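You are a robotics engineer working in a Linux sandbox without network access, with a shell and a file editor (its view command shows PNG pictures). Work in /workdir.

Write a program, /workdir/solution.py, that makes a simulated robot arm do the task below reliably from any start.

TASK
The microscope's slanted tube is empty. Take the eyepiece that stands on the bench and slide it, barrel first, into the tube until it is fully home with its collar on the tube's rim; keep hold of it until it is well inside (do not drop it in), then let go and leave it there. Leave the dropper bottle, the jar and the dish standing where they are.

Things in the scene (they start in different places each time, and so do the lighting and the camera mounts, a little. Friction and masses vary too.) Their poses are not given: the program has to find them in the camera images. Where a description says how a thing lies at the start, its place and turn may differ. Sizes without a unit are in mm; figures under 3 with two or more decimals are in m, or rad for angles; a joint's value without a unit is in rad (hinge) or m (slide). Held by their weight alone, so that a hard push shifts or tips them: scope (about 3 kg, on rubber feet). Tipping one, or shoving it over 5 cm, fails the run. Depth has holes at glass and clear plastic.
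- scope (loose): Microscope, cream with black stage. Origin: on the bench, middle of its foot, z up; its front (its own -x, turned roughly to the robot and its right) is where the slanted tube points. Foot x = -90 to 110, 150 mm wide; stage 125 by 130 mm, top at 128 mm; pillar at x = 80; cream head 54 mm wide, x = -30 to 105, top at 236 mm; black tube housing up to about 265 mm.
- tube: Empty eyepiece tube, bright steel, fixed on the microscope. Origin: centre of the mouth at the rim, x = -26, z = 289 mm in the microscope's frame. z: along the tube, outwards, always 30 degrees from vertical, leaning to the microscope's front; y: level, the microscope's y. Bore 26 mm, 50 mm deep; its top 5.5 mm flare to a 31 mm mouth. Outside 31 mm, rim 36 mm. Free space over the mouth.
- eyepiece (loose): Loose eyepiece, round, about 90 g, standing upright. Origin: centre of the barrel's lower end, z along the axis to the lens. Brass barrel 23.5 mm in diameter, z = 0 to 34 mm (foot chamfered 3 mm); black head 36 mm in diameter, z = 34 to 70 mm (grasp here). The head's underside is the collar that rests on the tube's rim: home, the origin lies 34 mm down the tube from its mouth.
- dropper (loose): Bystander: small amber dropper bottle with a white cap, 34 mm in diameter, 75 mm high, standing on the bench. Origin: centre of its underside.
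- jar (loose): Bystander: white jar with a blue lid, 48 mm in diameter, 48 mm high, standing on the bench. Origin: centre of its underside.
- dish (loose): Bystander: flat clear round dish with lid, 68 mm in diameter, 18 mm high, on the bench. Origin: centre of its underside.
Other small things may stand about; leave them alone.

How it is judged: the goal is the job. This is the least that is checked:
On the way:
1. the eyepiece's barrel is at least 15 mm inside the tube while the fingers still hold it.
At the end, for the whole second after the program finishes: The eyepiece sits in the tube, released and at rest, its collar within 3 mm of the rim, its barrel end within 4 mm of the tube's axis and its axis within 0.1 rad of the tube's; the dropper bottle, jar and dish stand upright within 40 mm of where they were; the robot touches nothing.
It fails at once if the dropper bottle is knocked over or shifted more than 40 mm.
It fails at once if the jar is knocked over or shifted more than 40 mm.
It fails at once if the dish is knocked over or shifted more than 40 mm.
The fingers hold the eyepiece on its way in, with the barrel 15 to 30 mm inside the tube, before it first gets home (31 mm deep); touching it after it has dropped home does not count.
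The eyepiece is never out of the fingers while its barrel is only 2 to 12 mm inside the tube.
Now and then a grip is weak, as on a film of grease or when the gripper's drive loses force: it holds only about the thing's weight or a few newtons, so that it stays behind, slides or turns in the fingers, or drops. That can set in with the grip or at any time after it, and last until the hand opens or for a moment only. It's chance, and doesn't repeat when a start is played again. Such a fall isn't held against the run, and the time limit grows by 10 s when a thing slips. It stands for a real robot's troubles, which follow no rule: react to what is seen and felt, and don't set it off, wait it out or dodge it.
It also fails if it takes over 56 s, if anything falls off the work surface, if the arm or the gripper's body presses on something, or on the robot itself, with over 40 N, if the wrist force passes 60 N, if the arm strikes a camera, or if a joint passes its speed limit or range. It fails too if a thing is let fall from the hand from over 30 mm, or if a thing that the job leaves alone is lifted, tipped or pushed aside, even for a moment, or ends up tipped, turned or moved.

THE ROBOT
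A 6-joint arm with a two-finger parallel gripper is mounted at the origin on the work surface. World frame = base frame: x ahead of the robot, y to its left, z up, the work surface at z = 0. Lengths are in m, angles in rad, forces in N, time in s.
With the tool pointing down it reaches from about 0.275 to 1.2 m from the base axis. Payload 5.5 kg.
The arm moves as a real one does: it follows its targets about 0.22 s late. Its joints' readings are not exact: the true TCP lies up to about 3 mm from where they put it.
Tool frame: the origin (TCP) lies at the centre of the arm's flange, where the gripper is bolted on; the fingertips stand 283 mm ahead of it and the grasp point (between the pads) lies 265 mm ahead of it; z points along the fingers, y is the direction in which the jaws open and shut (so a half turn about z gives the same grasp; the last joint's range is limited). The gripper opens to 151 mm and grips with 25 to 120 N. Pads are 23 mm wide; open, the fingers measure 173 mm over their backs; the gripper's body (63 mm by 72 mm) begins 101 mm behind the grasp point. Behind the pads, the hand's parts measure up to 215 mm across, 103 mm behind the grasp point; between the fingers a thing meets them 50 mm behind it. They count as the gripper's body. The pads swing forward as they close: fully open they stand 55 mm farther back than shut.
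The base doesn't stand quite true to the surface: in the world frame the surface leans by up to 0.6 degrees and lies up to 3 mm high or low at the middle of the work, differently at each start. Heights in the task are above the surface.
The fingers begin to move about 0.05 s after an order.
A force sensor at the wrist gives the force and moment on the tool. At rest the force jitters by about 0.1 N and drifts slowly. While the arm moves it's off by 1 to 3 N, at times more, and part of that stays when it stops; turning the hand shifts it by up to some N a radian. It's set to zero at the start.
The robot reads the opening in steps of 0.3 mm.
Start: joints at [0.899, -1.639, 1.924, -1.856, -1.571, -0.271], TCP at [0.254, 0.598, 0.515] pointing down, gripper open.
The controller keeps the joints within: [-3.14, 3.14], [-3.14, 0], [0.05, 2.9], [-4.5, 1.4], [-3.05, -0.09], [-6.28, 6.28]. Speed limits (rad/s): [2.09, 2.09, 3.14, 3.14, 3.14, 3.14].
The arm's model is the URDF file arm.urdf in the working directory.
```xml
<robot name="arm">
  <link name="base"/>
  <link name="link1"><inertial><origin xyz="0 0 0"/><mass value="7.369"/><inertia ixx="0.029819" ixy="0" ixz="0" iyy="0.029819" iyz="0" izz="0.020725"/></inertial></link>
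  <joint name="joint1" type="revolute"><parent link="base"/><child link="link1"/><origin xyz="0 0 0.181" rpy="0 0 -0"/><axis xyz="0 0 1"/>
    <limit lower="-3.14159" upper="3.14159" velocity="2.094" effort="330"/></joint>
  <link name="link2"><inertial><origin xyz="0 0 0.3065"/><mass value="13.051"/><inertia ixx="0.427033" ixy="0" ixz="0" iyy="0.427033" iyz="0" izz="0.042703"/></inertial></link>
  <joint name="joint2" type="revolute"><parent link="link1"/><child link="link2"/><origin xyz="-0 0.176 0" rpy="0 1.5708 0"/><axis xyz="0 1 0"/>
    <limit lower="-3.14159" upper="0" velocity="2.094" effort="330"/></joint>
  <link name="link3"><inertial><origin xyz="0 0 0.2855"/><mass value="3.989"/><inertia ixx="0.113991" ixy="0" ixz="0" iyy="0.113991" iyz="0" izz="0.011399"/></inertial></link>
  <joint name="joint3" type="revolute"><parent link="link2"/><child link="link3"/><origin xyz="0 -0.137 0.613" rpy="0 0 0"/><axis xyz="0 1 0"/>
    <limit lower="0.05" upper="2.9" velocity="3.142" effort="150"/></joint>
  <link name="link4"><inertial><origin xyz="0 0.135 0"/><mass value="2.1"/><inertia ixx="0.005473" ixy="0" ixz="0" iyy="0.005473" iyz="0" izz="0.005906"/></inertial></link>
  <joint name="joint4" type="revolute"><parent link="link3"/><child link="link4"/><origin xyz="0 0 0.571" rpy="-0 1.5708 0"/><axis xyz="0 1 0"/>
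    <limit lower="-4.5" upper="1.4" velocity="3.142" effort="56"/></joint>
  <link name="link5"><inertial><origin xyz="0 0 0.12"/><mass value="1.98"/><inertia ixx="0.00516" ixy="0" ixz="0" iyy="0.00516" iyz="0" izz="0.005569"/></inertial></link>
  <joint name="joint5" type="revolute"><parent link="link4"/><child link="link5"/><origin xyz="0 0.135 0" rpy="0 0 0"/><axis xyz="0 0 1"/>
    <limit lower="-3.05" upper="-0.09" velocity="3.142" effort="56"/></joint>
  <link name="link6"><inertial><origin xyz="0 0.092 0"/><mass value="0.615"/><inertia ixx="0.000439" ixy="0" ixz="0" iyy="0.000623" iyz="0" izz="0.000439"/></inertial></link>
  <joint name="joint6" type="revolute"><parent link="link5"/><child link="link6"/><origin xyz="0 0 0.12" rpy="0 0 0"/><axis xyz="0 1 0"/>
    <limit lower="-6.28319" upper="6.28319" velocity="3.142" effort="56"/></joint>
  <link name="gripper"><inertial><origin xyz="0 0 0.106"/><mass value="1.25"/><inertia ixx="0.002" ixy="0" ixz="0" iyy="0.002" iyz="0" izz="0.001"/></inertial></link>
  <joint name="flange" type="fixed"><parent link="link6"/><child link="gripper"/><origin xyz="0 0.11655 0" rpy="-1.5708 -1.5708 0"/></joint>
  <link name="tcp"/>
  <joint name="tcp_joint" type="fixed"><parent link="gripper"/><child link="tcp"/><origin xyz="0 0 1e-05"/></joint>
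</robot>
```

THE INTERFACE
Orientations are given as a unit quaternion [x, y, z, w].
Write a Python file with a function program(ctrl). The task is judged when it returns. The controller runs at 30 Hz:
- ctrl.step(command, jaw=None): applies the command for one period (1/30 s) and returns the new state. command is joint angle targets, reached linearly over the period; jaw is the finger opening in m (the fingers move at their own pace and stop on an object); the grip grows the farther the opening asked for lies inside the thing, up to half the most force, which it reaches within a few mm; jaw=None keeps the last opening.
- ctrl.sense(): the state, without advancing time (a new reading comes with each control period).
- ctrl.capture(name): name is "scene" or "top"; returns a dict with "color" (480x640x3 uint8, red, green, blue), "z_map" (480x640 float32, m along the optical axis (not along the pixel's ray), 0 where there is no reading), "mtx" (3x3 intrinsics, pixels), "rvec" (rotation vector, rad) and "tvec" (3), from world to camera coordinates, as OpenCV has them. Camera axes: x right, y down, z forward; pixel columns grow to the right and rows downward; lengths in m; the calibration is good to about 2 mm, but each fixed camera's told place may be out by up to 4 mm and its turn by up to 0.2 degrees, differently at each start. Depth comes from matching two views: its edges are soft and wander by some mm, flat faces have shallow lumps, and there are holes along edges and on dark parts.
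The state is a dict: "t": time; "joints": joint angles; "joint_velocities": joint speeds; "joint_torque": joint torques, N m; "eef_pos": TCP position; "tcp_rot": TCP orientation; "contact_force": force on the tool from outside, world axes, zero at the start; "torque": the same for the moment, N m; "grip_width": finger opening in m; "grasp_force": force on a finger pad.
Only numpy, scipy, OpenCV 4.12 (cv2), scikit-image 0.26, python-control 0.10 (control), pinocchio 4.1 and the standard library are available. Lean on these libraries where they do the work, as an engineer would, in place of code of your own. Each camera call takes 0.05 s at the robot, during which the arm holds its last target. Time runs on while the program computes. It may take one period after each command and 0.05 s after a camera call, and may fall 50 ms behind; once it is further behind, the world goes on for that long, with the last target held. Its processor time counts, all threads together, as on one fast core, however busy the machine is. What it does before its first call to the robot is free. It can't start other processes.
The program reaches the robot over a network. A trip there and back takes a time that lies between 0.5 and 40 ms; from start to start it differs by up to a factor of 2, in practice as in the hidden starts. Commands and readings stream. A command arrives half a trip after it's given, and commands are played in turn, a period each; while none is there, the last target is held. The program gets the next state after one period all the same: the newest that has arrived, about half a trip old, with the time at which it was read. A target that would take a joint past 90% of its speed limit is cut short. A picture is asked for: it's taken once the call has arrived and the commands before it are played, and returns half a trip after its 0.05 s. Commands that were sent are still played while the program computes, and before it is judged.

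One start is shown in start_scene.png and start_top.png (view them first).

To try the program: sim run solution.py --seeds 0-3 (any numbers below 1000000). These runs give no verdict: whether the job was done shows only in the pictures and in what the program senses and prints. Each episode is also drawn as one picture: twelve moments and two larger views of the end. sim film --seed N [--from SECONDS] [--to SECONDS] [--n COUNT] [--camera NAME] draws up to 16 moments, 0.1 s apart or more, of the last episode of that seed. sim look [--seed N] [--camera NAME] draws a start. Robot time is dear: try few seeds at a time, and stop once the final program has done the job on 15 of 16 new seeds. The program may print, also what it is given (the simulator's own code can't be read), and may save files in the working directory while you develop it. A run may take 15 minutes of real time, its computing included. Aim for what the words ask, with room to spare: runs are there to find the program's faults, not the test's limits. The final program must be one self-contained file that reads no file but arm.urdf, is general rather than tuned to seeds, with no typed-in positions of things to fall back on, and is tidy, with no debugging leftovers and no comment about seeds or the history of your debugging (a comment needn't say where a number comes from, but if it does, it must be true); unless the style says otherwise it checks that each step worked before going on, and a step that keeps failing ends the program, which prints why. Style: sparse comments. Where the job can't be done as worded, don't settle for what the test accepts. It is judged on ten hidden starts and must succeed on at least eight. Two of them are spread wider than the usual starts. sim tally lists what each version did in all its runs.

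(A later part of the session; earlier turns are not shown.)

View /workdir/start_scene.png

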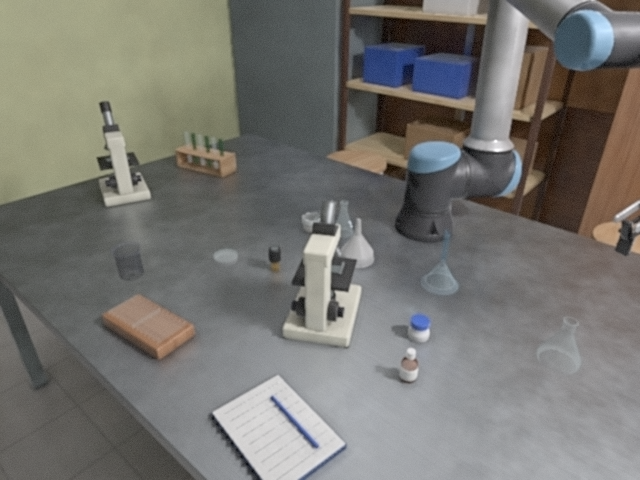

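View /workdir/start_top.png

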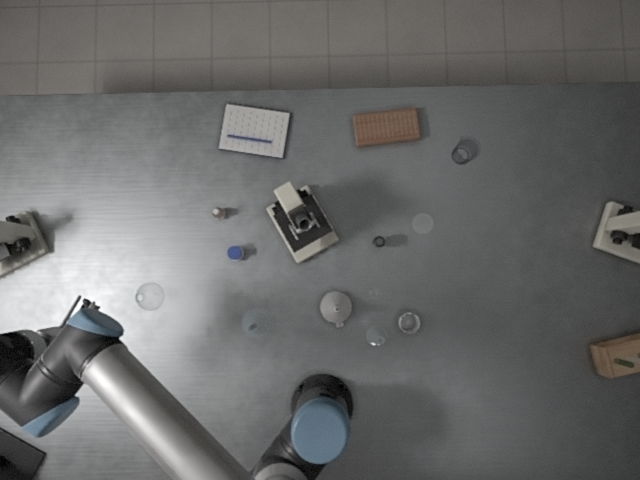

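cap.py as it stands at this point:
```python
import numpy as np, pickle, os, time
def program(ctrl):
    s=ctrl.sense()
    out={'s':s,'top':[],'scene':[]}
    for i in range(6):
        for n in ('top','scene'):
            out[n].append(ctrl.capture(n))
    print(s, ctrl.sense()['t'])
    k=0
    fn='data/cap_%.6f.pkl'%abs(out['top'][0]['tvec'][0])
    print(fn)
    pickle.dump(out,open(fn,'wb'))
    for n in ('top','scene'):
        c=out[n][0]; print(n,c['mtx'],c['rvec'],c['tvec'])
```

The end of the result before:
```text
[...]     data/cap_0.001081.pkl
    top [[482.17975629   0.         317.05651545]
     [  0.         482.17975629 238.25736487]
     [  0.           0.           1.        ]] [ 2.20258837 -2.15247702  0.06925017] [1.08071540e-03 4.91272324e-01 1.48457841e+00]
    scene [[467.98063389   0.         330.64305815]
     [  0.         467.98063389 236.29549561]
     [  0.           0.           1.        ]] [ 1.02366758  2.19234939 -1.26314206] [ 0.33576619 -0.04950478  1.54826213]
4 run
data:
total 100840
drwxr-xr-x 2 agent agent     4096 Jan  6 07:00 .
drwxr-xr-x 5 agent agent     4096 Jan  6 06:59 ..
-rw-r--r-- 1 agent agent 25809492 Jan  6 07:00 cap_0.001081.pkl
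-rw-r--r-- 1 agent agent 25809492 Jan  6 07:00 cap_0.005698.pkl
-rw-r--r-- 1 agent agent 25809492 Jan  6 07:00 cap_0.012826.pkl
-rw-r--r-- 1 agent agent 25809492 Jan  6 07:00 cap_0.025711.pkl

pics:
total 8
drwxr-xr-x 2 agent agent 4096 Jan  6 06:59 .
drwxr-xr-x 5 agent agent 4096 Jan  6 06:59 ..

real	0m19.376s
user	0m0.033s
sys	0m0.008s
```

```bash
cd /workdir; mv data/cap_0.012826.pkl data/s0.pkl; mv data/cap_0.005698.pkl data/s1.pkl; mv data/cap_0.025711.pkl data/s2.pkl; mv data/cap_0.001081.pkl data/s3.pkl; ls -R . | head -40
cat > v1.py <<'E'
import pickle,numpy as np,cv2
import matplotlib; matplotlib.use('Agg'); import matplotlib.pyplot as plt
def cloud(c,z):
    R=cv2.Rodrigues(np.array(c['rvec']))[0];K=c['mtx'];v,u=np.mgrid[:480,:640]
    P=np.stack([(u-K[0,2])/K[0,0]*z,(v-K[1,2])/K[1,1]*z,z],-1)
    return (P-c['tvec'])@R
fig,ax=plt.subplots(4,4,figsize=(22,17))
for s in range(4):
    d=pickle.load(open(f'data/s{s}.pkl','rb'))
    for j,n in enumerate(('top','scene')):
        c=d[n][0];R=cv2.Rodrigues(np.array(c['rvec']))[0];print(n,-R.T@c['tvec'])
        P=cloud(c,c['z_map']);h=np.where(c['z_map']>0,P[...,2],np.nan)
        sl=(slice(120,360),slice(170,490)) if n=='top' else (slice(160,400),slice(170,490))
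        ax[s,2*j].imshow(c['color'][sl]);ax[s,2*j+1].imshow(h[sl],vmin=-.01,vmax=.3,cmap='turbo')
plt.tight_layout();plt.savefig('o.png',dpi=90)
E
python v1.py
```

View /workdir/o.png

```text
.:
arm.urdf
cap.py
data
pics
start_scene.png
start_top.png

./data:
s0.pkl
s1.pkl
s2.pkl
s3.pkl

./pics:
top [ 0.38612909 -0.02083948  1.49618511]
scene [1.23862483 0.63929671 0.7543671 ]
top [ 0.38251786 -0.00218085  1.51770209]
scene [1.24670229 0.6196196  0.70664056]
top [0.37678604 0.00386405 1.52079694]
scene [1.25654177 0.64430014 0.74032148]
top [ 0.37869808 -0.00607805  1.51719265]
scene [1.24966489 0.63000786 0.74413241]
```

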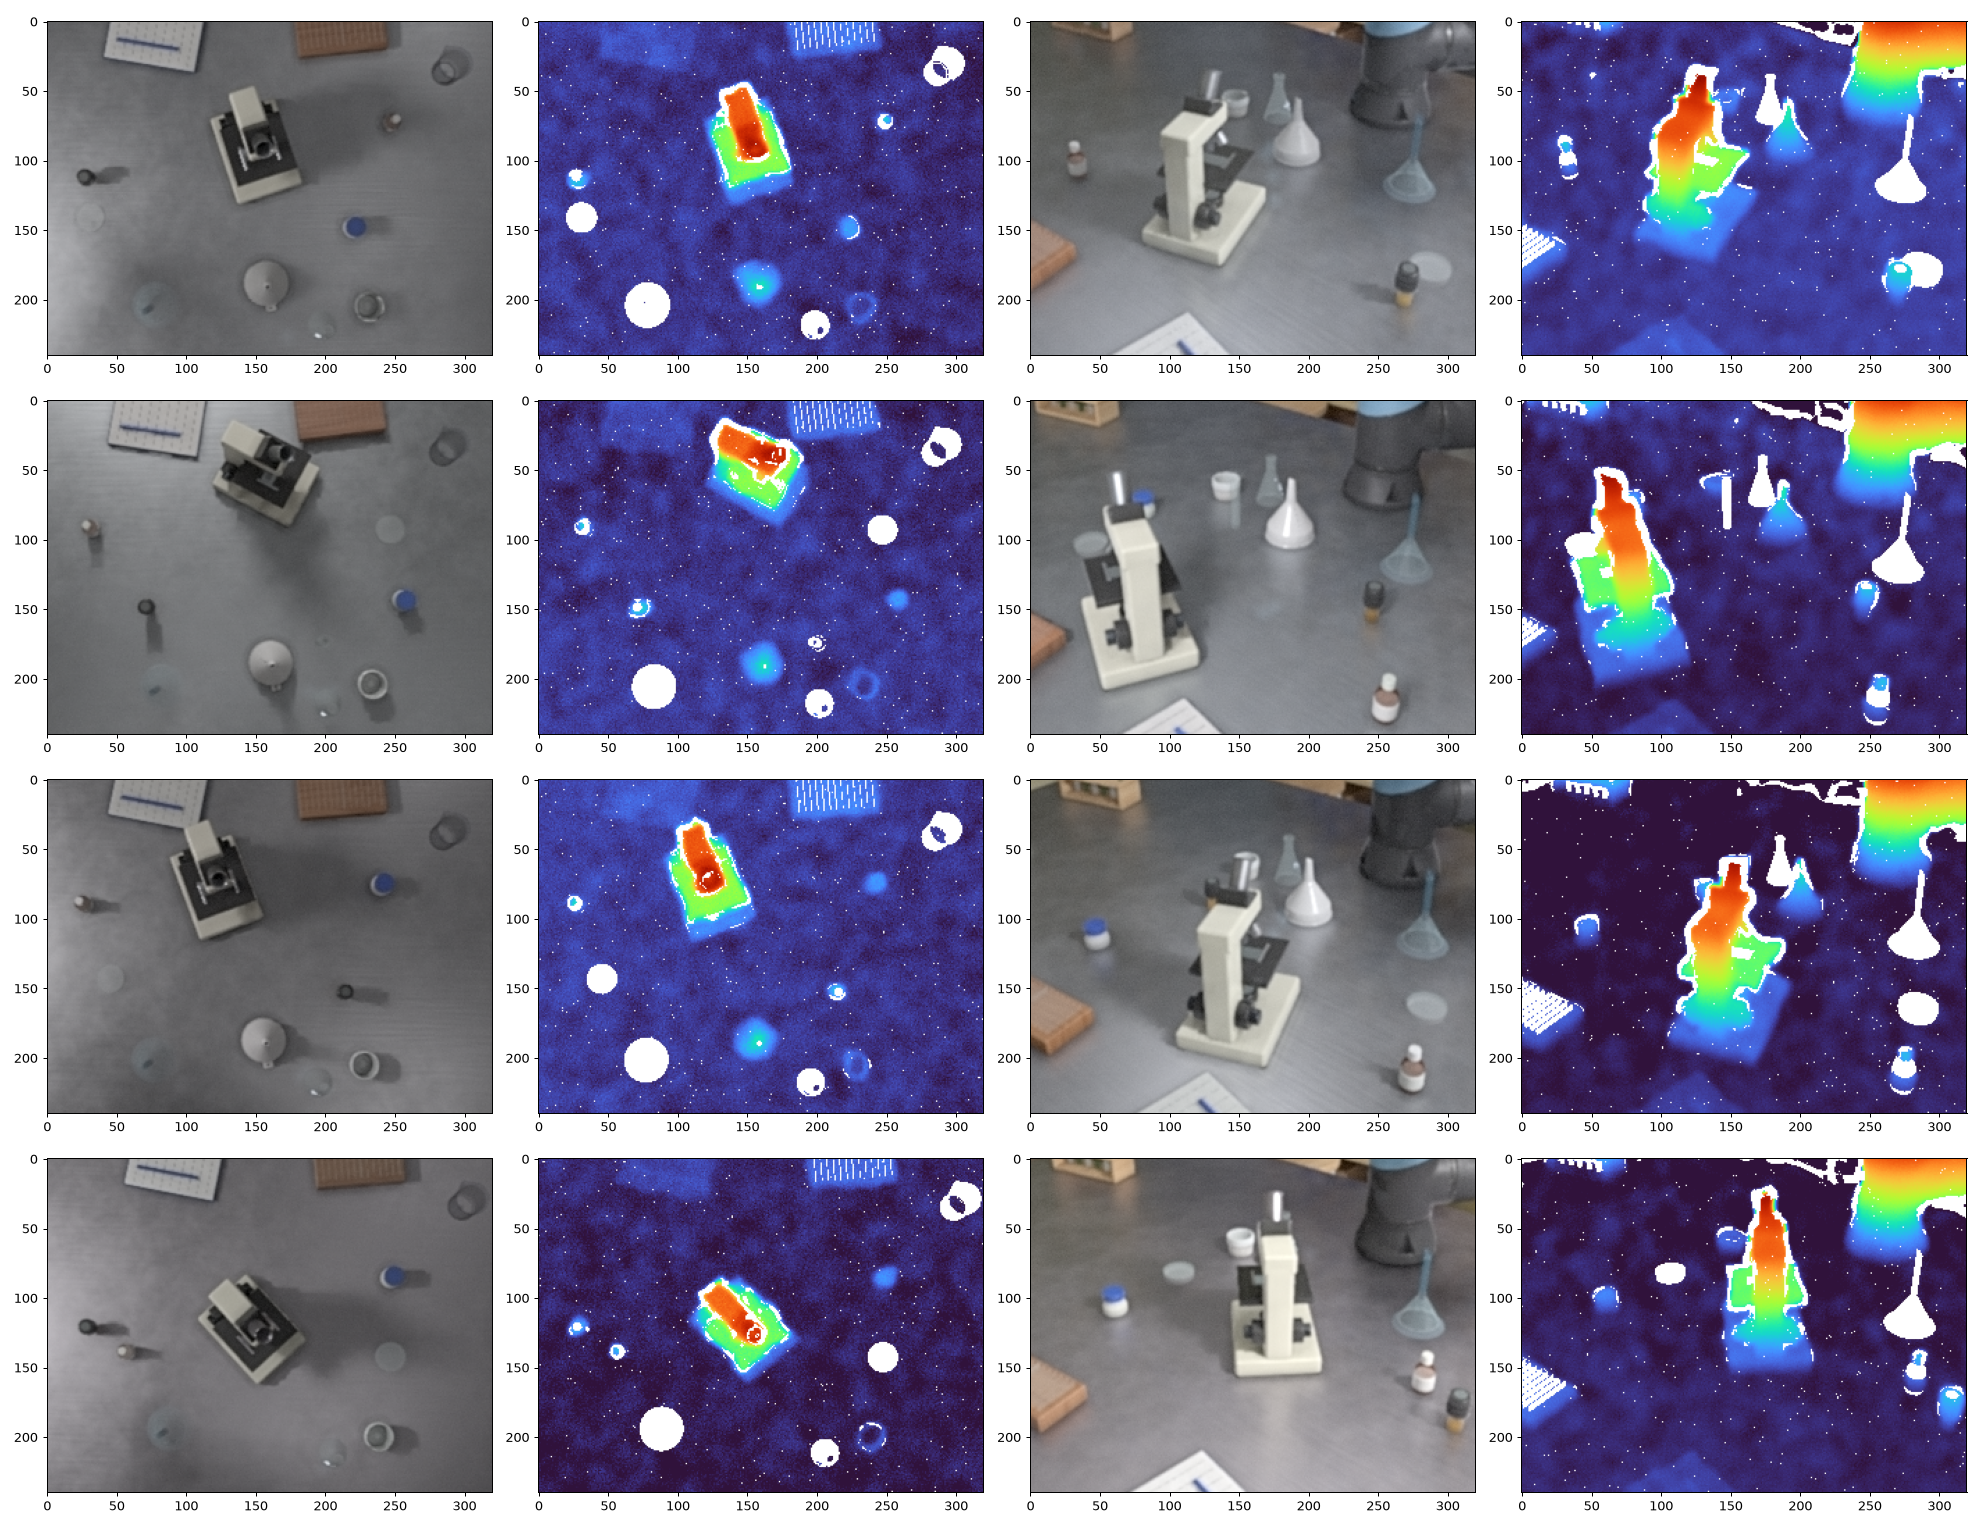

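```bash
cd /workdir; cat > v2.py <<'E'
import pickle,numpy as np,cv2
import matplotlib; matplotlib.use('Agg'); import matplotlib.pyplot as plt
def cloud(c,z):
    R=cv2.Rodrigues(np.array(c['rvec']))[0];K=c['mtx'];v,u=np.mgrid[:480,:640]
    P=np.stack([(u-K[0,2])/K[0,0]*z,(v-K[1,2])/K[1,1]*z,z],-1)
    return (P-c['tvec'])@R
fig,ax=plt.subplots(3,4,figsize=(22,17))
cen=[(210,320),(172,328),(193,291),(241,315)]
cs=[(225,295),(240,240),(250,315),(215,347)]
for s in range(4):
    d=pickle.load(open(f'data/s{s}.pkl','rb'))
    col=np.mean([c['color'] for c in d['top']],0)
    Z=np.array([c['z_map'] for c in d['top']]);Zs=np.where(Z>0,Z,np.nan)
    print('col std',np.std([c['color'] for c in d['top']],0).mean(),'z std',np.nanmedian(np.nanstd(Zs,0)))
    z=np.nanmean(Zs,0);c=d['top'][0]
    h=cloud(c,z)[...,2]
    print('blur temporal std', np.std([cv2.blur(x,(9,9))[300:340,440:480] for x in Z],0).mean(), 'spatial',np.std(cv2.blur(h,(9,9))[250:300,480:560]))
    y,x=cen[s];sl=(slice(y-50,y+50),slice(x-50,x+50))
    ax[0,s].imshow(np.clip(col[sl]/170,0,1));ax[1,s].imshow(h[sl],vmin=.2,vmax=.3,cmap='turbo')
    col=np.mean([c['color'] for c in d['scene']],0);y,x=cs[s];sl=(slice(y-50,y+50),slice(x-50,x+50))
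    ax[2,s].imshow(col[sl]/255)
plt.tight_layout();plt.savefig('o.png',dpi=90)
E
python v2.py 2>&1 | grep -v -i warn
```

View /workdir/o.png

```text
  var = nanvar(a, axis=axis, dtype=dtype, out=out, ddof=ddof,
  z=np.nanmean(Zs,0);c=d['top'][0]
col std 1.3686481661698306 z std 0.0034089705
blur temporal std 0.0071917544 spatial nan
col std 1.5059515322515336 z std 0.0034918806
blur temporal std 0.0077426215 spatial nan
col std 1.4359970399041948 z std 0.0035072733
blur temporal std 0.008228321 spatial nan
col std 1.4234478439884002 z std 0.0034971968
blur temporal std 0.008219111 spatial nan
```

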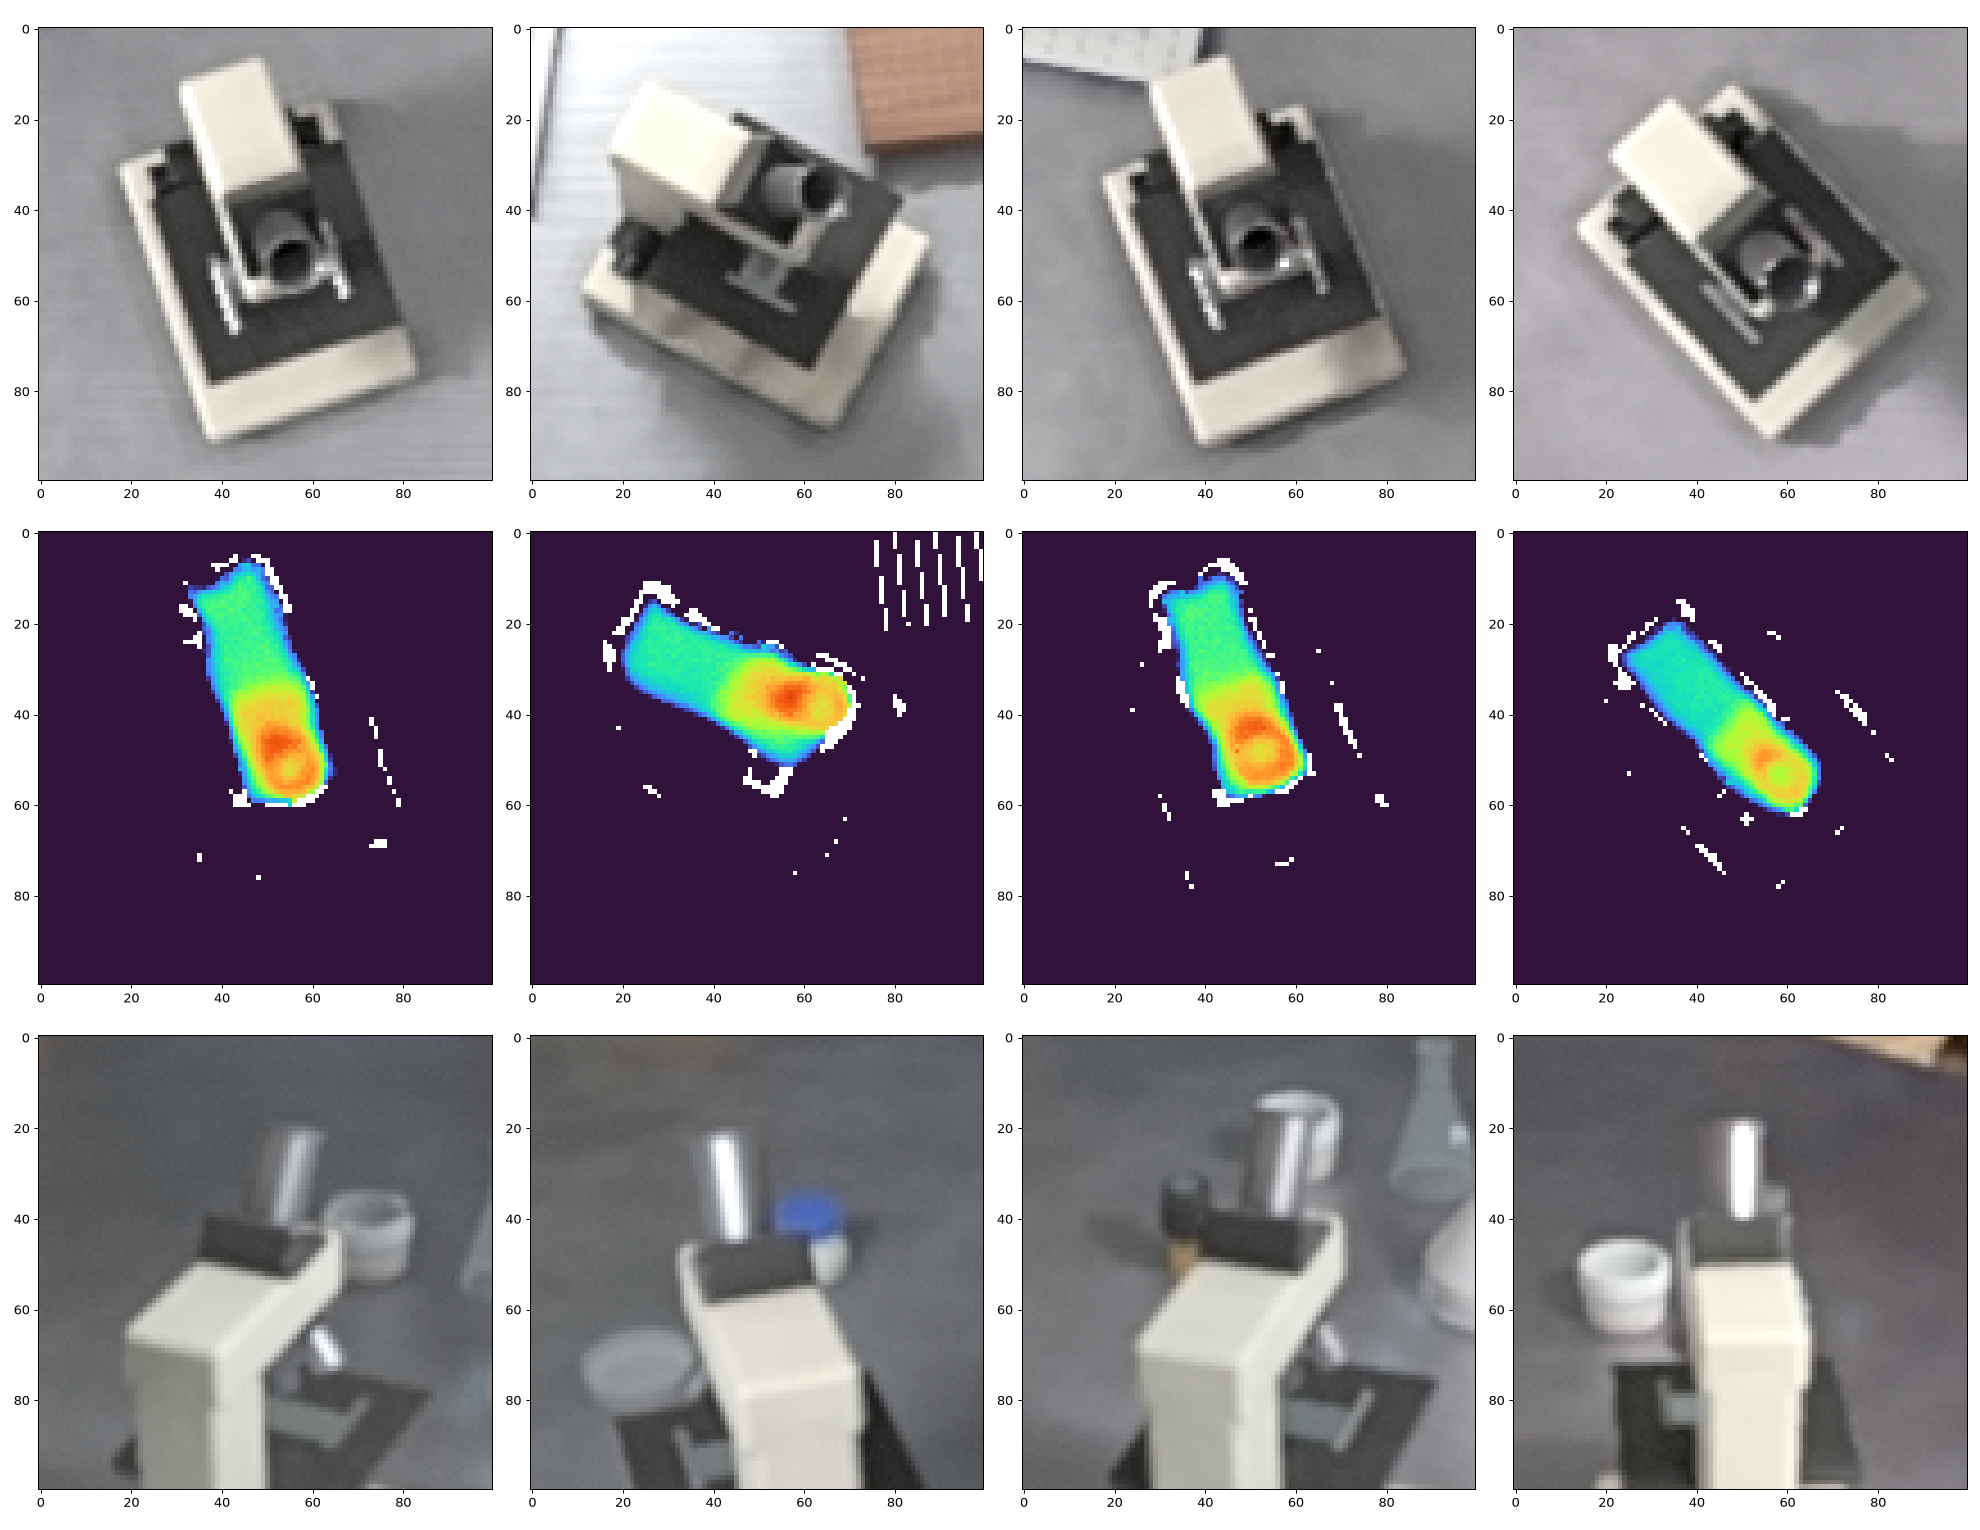

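```bash
cd /workdir; sim look --seed 5 --camera xx; sim look --seed 5; sim film --seed 0 --n 2; ls pics; sed -i 's/range(6)/range(4)/' cap.py; sim run cap.py --seeds 4-11 | grep -E "seed|data/" | tee l.txt; python - <<'E'
import re,os
t=open('l.txt').read()
for s,f in re.findall(r'seed (\d+):.*\n\s*(data/\S+)',t): os.rename(f,f'data/s{s}.pkl')
import pickle,numpy as np,cv2
ims=[]
for s in range(12):
    d=pickle.load(open(f'data/s{s}.pkl','rb'));ims.append(cv2.resize(d['top'][0]['color'][90:370,140:520],None,fx=1.3,fy=1.3))
cv2.imwrite('o.png',np.vstack([np.hstack(ims[i:i+4]) for i in (0,4,8)])[...,::-1])
E
```

View /workdir/o.png

```text
picture: /workdir/pics/look_2.png
picture: /workdir/pics/part_0_0.png
look_2.png
part_0_0.png
seed 4: ran (1.89 s)
    data/cap_0.001582.pkl
seed 5: ran (1.85 s)
    data/cap_0.007569.pkl
seed 6: ran (1.96 s)
    data/cap_0.021170.pkl
seed 7: ran (1.97 s)
    data/cap_0.003139.pkl
seed 8: ran (1.95 s)
    data/cap_0.039733.pkl
seed 9: ran (1.86 s)
    data/cap_0.003828.pkl
seed 10: ran (1.9 s)
    data/cap_0.030472.pkl
seed 11: ran (1.96 s)
    data/cap_0.010835.pkl
refused: cameras: scene, top
```

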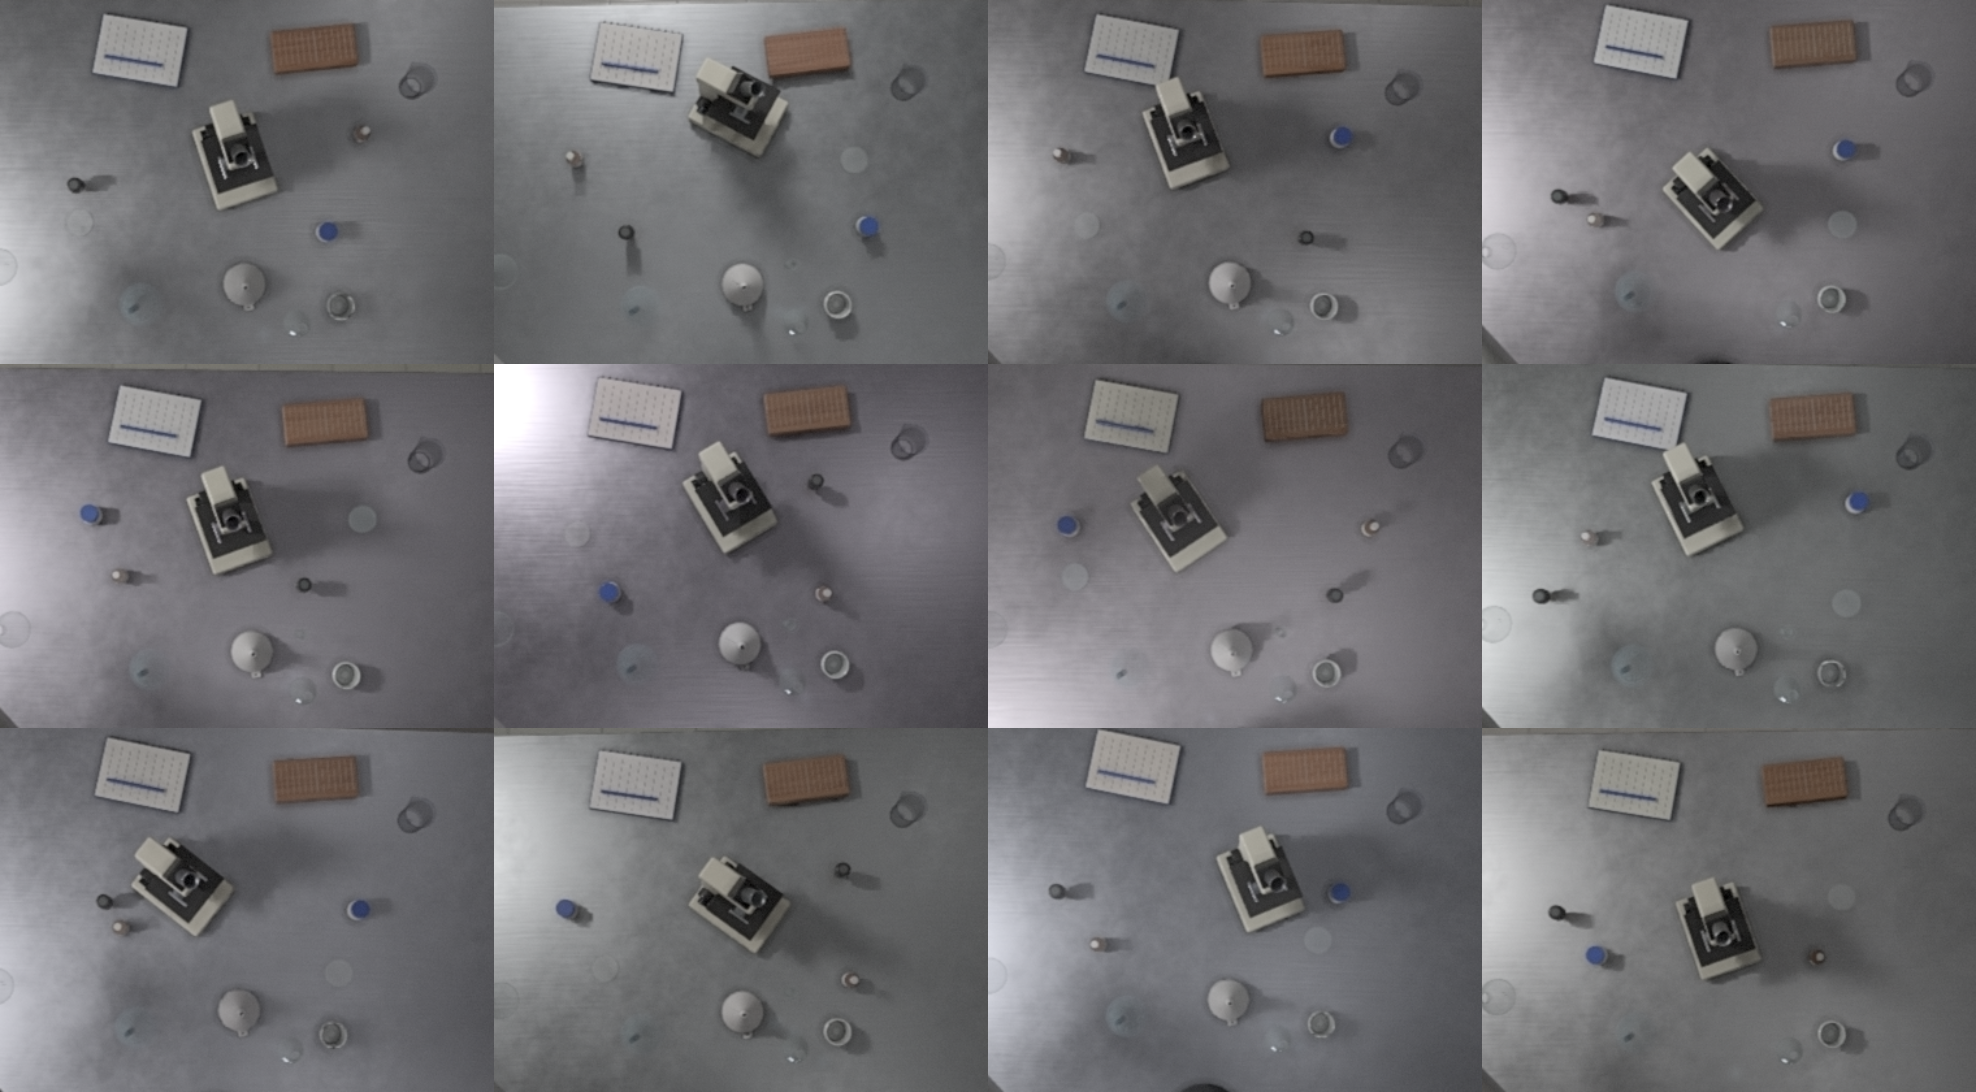

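```bash
cd /workdir; cat > per.py <<'E'
import numpy as np, cv2, pickle
from scipy import ndimage
from scipy.optimize import least_squares
from scipy.spatial.transform import Rotation as Rot
class View:
    def __init__(s, shots):
        c=shots[0]; s.K=np.array(c['mtx']); s.R=cv2.Rodrigues(np.array(c['rvec'],float))[0]; s.t=np.array(c['tvec'],float).ravel()
        s.eye=-s.R.T@s.t
        s.rgb=np.mean([c['color'] for c in shots],0,dtype=np.float32)
        Z=np.array([c['z_map'] for c in shots]); n=(Z>0).sum(0)
        s.valid=n>0; s.z=Z.sum(0)/np.maximum(n,1)
        v,u=np.mgrid[:480,:640]
        s.P=(np.stack([(u-s.K[0,2])/s.K[0,0]*s.z,(v-s.K[1,2])/s.K[1,1]*s.z,s.z],-1)-s.t)@s.R
    def project(s,P):
        q=P@s.R.T+s.t
        return q[...,:2]/q[...,2:]*s.K[[0,1],[0,1]]+s.K[:2,2]
def plane(v):
    P=v.P[::4,::4][v.valid[::4,::4]]
    P=P[(abs(P[:,2])<.03)&(P[:,0]>.25)&(P[:,0]<.9)&(abs(P[:,1])<.55)]
    A=np.c_[P[:,:2],np.ones(len(P))];k=np.ones(len(P),bool)
    for tol in (.01,.006,.004,.004):
        c=np.linalg.lstsq(A[k],P[k,2],rcond=None)[0];k=abs(A@c-P[:,2])<tol
    return c
def coarse(v,c):
    h=v.P[...,2]-v.P[...,:2]@c[:2]-c[2]
    lab,n=ndimage.label(v.valid&(h>.2)&(h<.36))
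    best=None
    for i in range(1,n+1):
        m=lab==i
        if m.sum()<400: continue
        P=v.P[m][:,:2];mid=P.mean(0);w,V=np.linalg.eigh(np.cov(P.T));a=V[:,1]
        if np.dot((P-mid)@a,h[m])>0:a=-a
        L=np.sqrt(12*w)
        if abs(L[0]-.05)<.015 and abs(L[1]-.14)<.03 and (best is None or abs(mid[1])<abs(best[1])):
            best=np.r_[mid-a*.03,np.arctan2(a[1],a[0])]
    return best
def load(s):
    d=pickle.load(open(f'data/s{s}.pkl','rb'));return View(d['top']),View(d['scene'])
def frame(p,c):
    n=np.r_[-c[:2],1];n/=np.linalg.norm(n);x=np.array([np.cos(p[2]),np.sin(p[2]),0]);x-=n*(n@x);x/=np.linalg.norm(x)
    return np.c_[x,np.cross(n,x),n],np.r_[p[:2],p[:2]@c[:2]+c[2]]
E
cat > v3.py <<'E'
from per import *
import matplotlib; matplotlib.use('Agg'); import matplotlib.pyplot as plt
pts=[]
fig,ax=plt.subplots(2,3,figsize=(22,15))
ims={.236:[],.128:[],.028:[]}
for s in range(12):
    t,sc=load(s);c=plane(t);c2=plane(sc);p=coarse(t,c)
    print(s,p.round(3),np.degrees(c[:2]).round(2),np.degrees(c2[:2]).round(2),round(c@[.6,0,1]*1e3,1),round(c2@[.6,0,1]*1e3,1))
    R,o=frame(p,c)
    for v in (t,sc):
        Q=(v.P[v.valid]-o)@R;pts.append(Q[(abs(Q[:,0])<.14)&(abs(Q[:,1])<.1)])
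    for z in ims:
        y,x=np.mgrid[-.1:.1:.001,-.12:.14:.001]
        uv=t.project(np.stack([x,y,0*x+z],-1)@R.T+o).astype(np.float32)
        ims[z].append(cv2.remap(t.rgb,uv[...,0],uv[...,1],cv2.INTER_CUBIC))
Q=np.vstack(pts)*1e3
ax[0,0].plot(Q[:,0],Q[:,2],',');ax[0,1].plot(Q[:,1],Q[:,2],',');ax[0,2].hist(Q[Q[:,2]>8,2],300)
for a in ax[0]:a.grid()
for a,z in zip(ax[1],ims): a.imshow(np.clip(np.mean(ims[z],0)/180,0,1),extent=(-120.5,139.5,-100.5,99.5),origin='lower');a.grid()
plt.tight_layout();plt.savefig('o.png',dpi=90)
E
python v3.py
```

View /workdir/o.png

```text
0 [ 0.583 -0.03   0.269] [-0.05  0.36] [-0.18  0.43] 4.3 7.0
1 [ 0.701 -0.05   1.052] [-0.57  0.12] [-0.44  0.03] 3.7 -3.5
2 [0.628 0.056 0.371] [0.24 0.36] [0.01 0.58] 7.0 -6.6
3 [0.47  0.005 0.795] [0.59 0.03] [0.68 0.12] -2.8 -3.2
4 [0.588 0.009 0.316] [-0.32  0.  ] [-0.54 -0.22] -4.3 9.2
5 [ 0.622 -0.037  0.516] [-0.05  0.53] [-0.06  0.35] -3.8 0.3
6 [0.595 0.073 0.61 ] [-0.33  0.02] [-0.37  0.19] 3.2 0.6
7 [0.625 0.044 0.464] [0.53 0.45] [0.18 0.5 ] -2.9 3.6
8 [0.581 0.081 0.926] [-0.13 -0.13] [-0.05 -0.18] -0.4 -3.0
9 [ 0.553 -0.054  0.923] [-0.3 -0.2] [-0.22 -0.03] 0.2 -0.8
10 [ 0.573 -0.119  0.41 ] [-0.4   0.35] [-0.26  0.36] -4.1 0.2
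11 [ 0.479 -0.008  0.314] [ 0.08 -0.18] [ 0.13 -0.18] -3.0 -8.4
```

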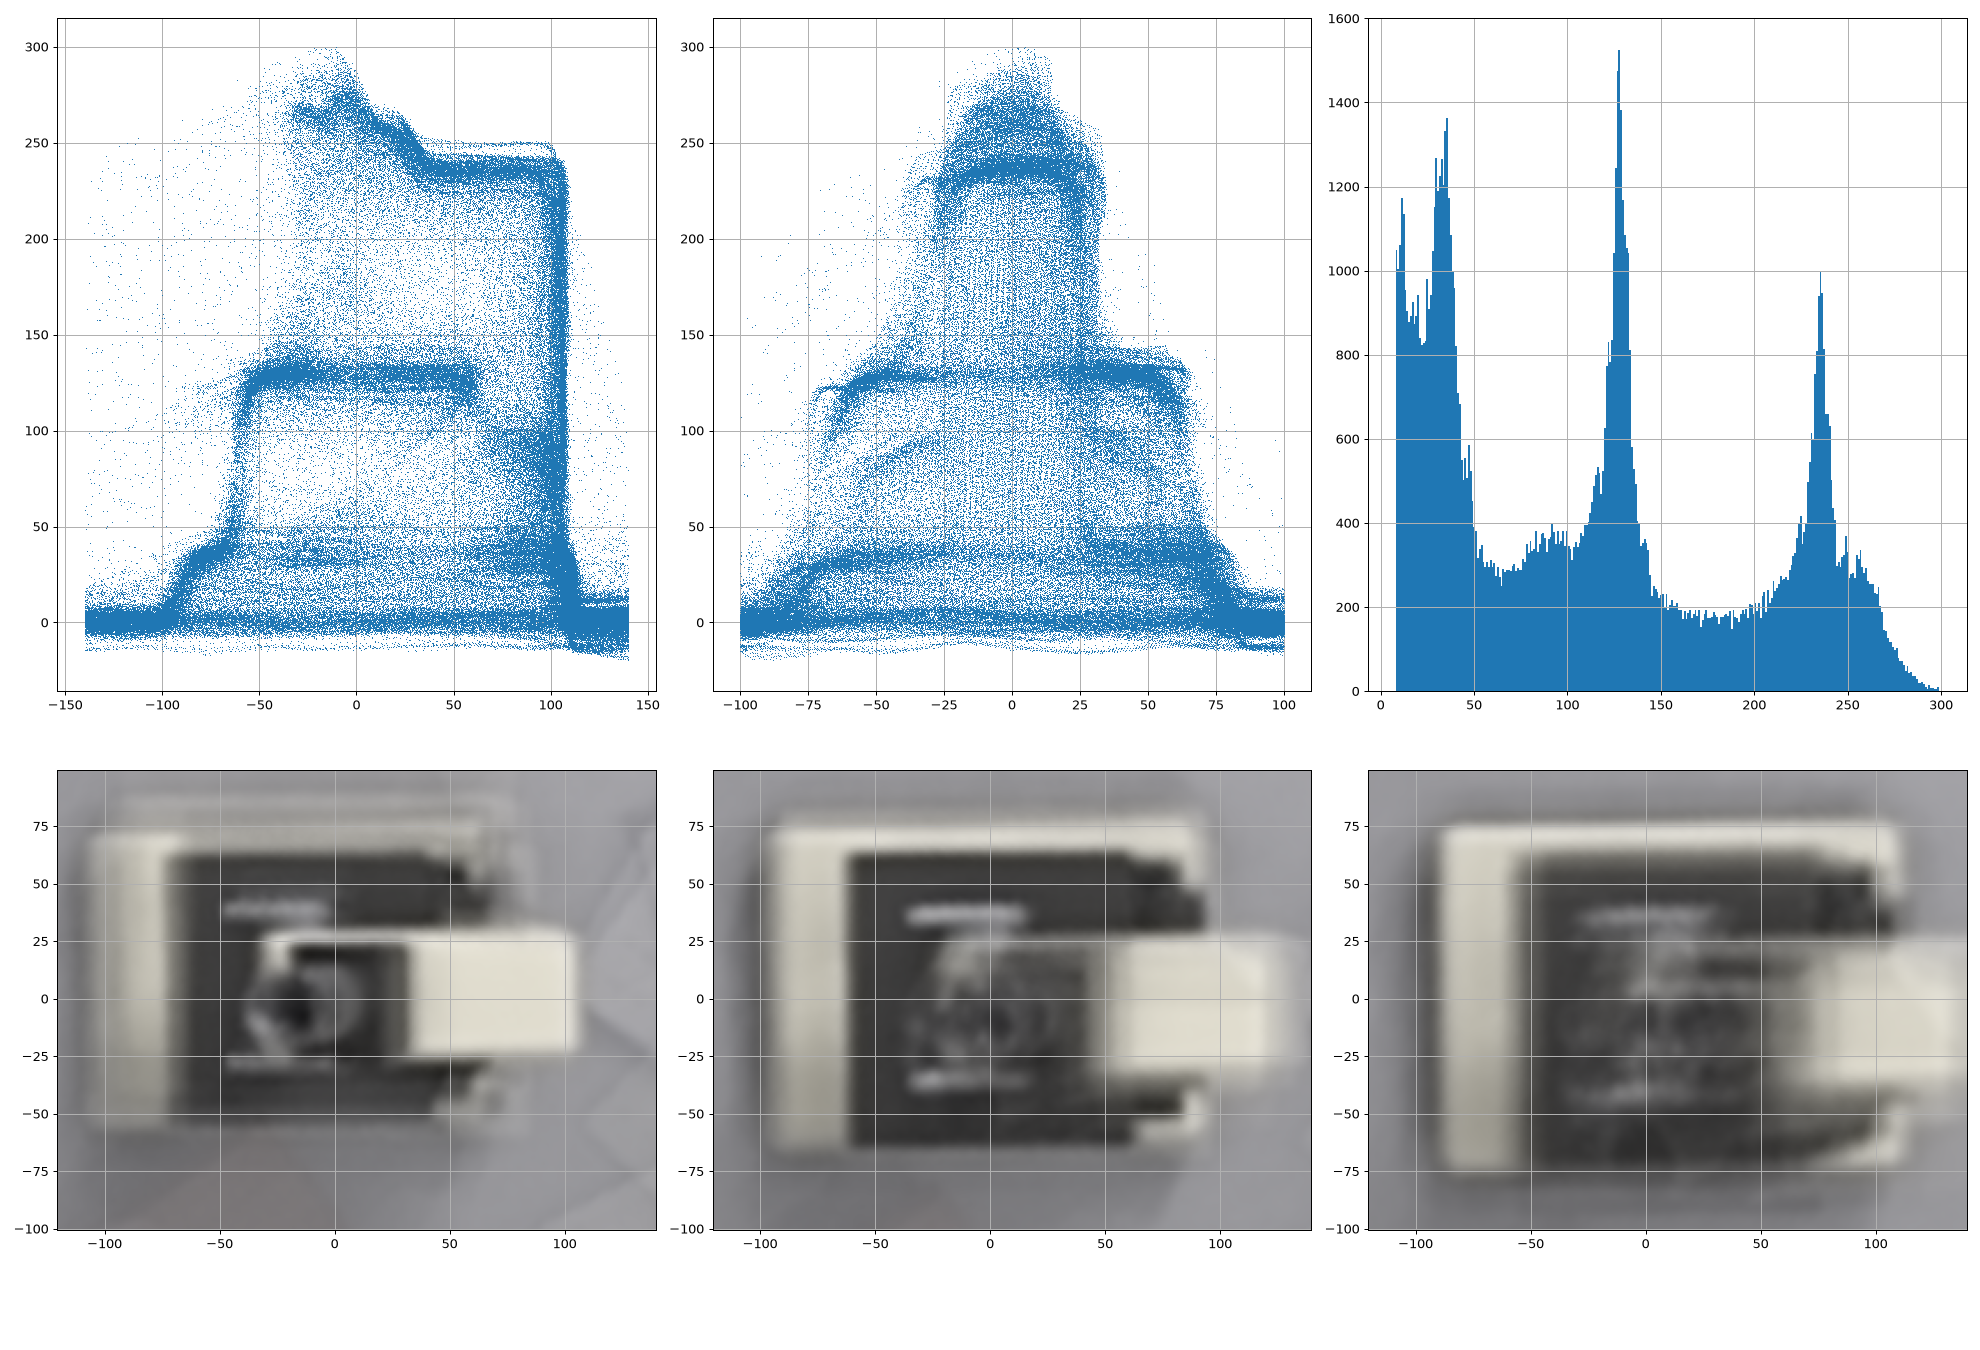

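```bash
cd /workdir; cat > v4.py <<'E'
from per import *
import matplotlib; matplotlib.use('Agg'); import matplotlib.pyplot as plt
B=np.array([[-90,110,-75,75,4,34],[-62.5,62.5,-65,65,120,128],[-30,105,-27,27,200,236],[58,102,-23,23,34,200]])*1e-3
fig,ax=plt.subplots(2,3,figsize=(22,20))
for a,s in zip(ax.ravel(),(0,1,3,9,10,11)):
    t,sc=load(s);c=plane(t);p=coarse(t,c);R,o=frame(p,c)
    u=sc.project(np.array([0,0,.14])@R.T+o)
    a.imshow(sc.rgb/255,interpolation='lanczos');a.set_xlim(u[0]-65,u[0]+65);a.set_ylim(u[1]+100,u[1]-90)
    for b in B:
        C=np.array([[b[i],b[2+j],b[4+k]] for i in (0,1) for j in (0,1) for k in (0,1)]);U=sc.project(C@R.T+o)
        a.plot(*U.T,'r+')
plt.tight_layout();plt.savefig('o.png',dpi=80)
E
python v4.py
```

View /workdir/o.png

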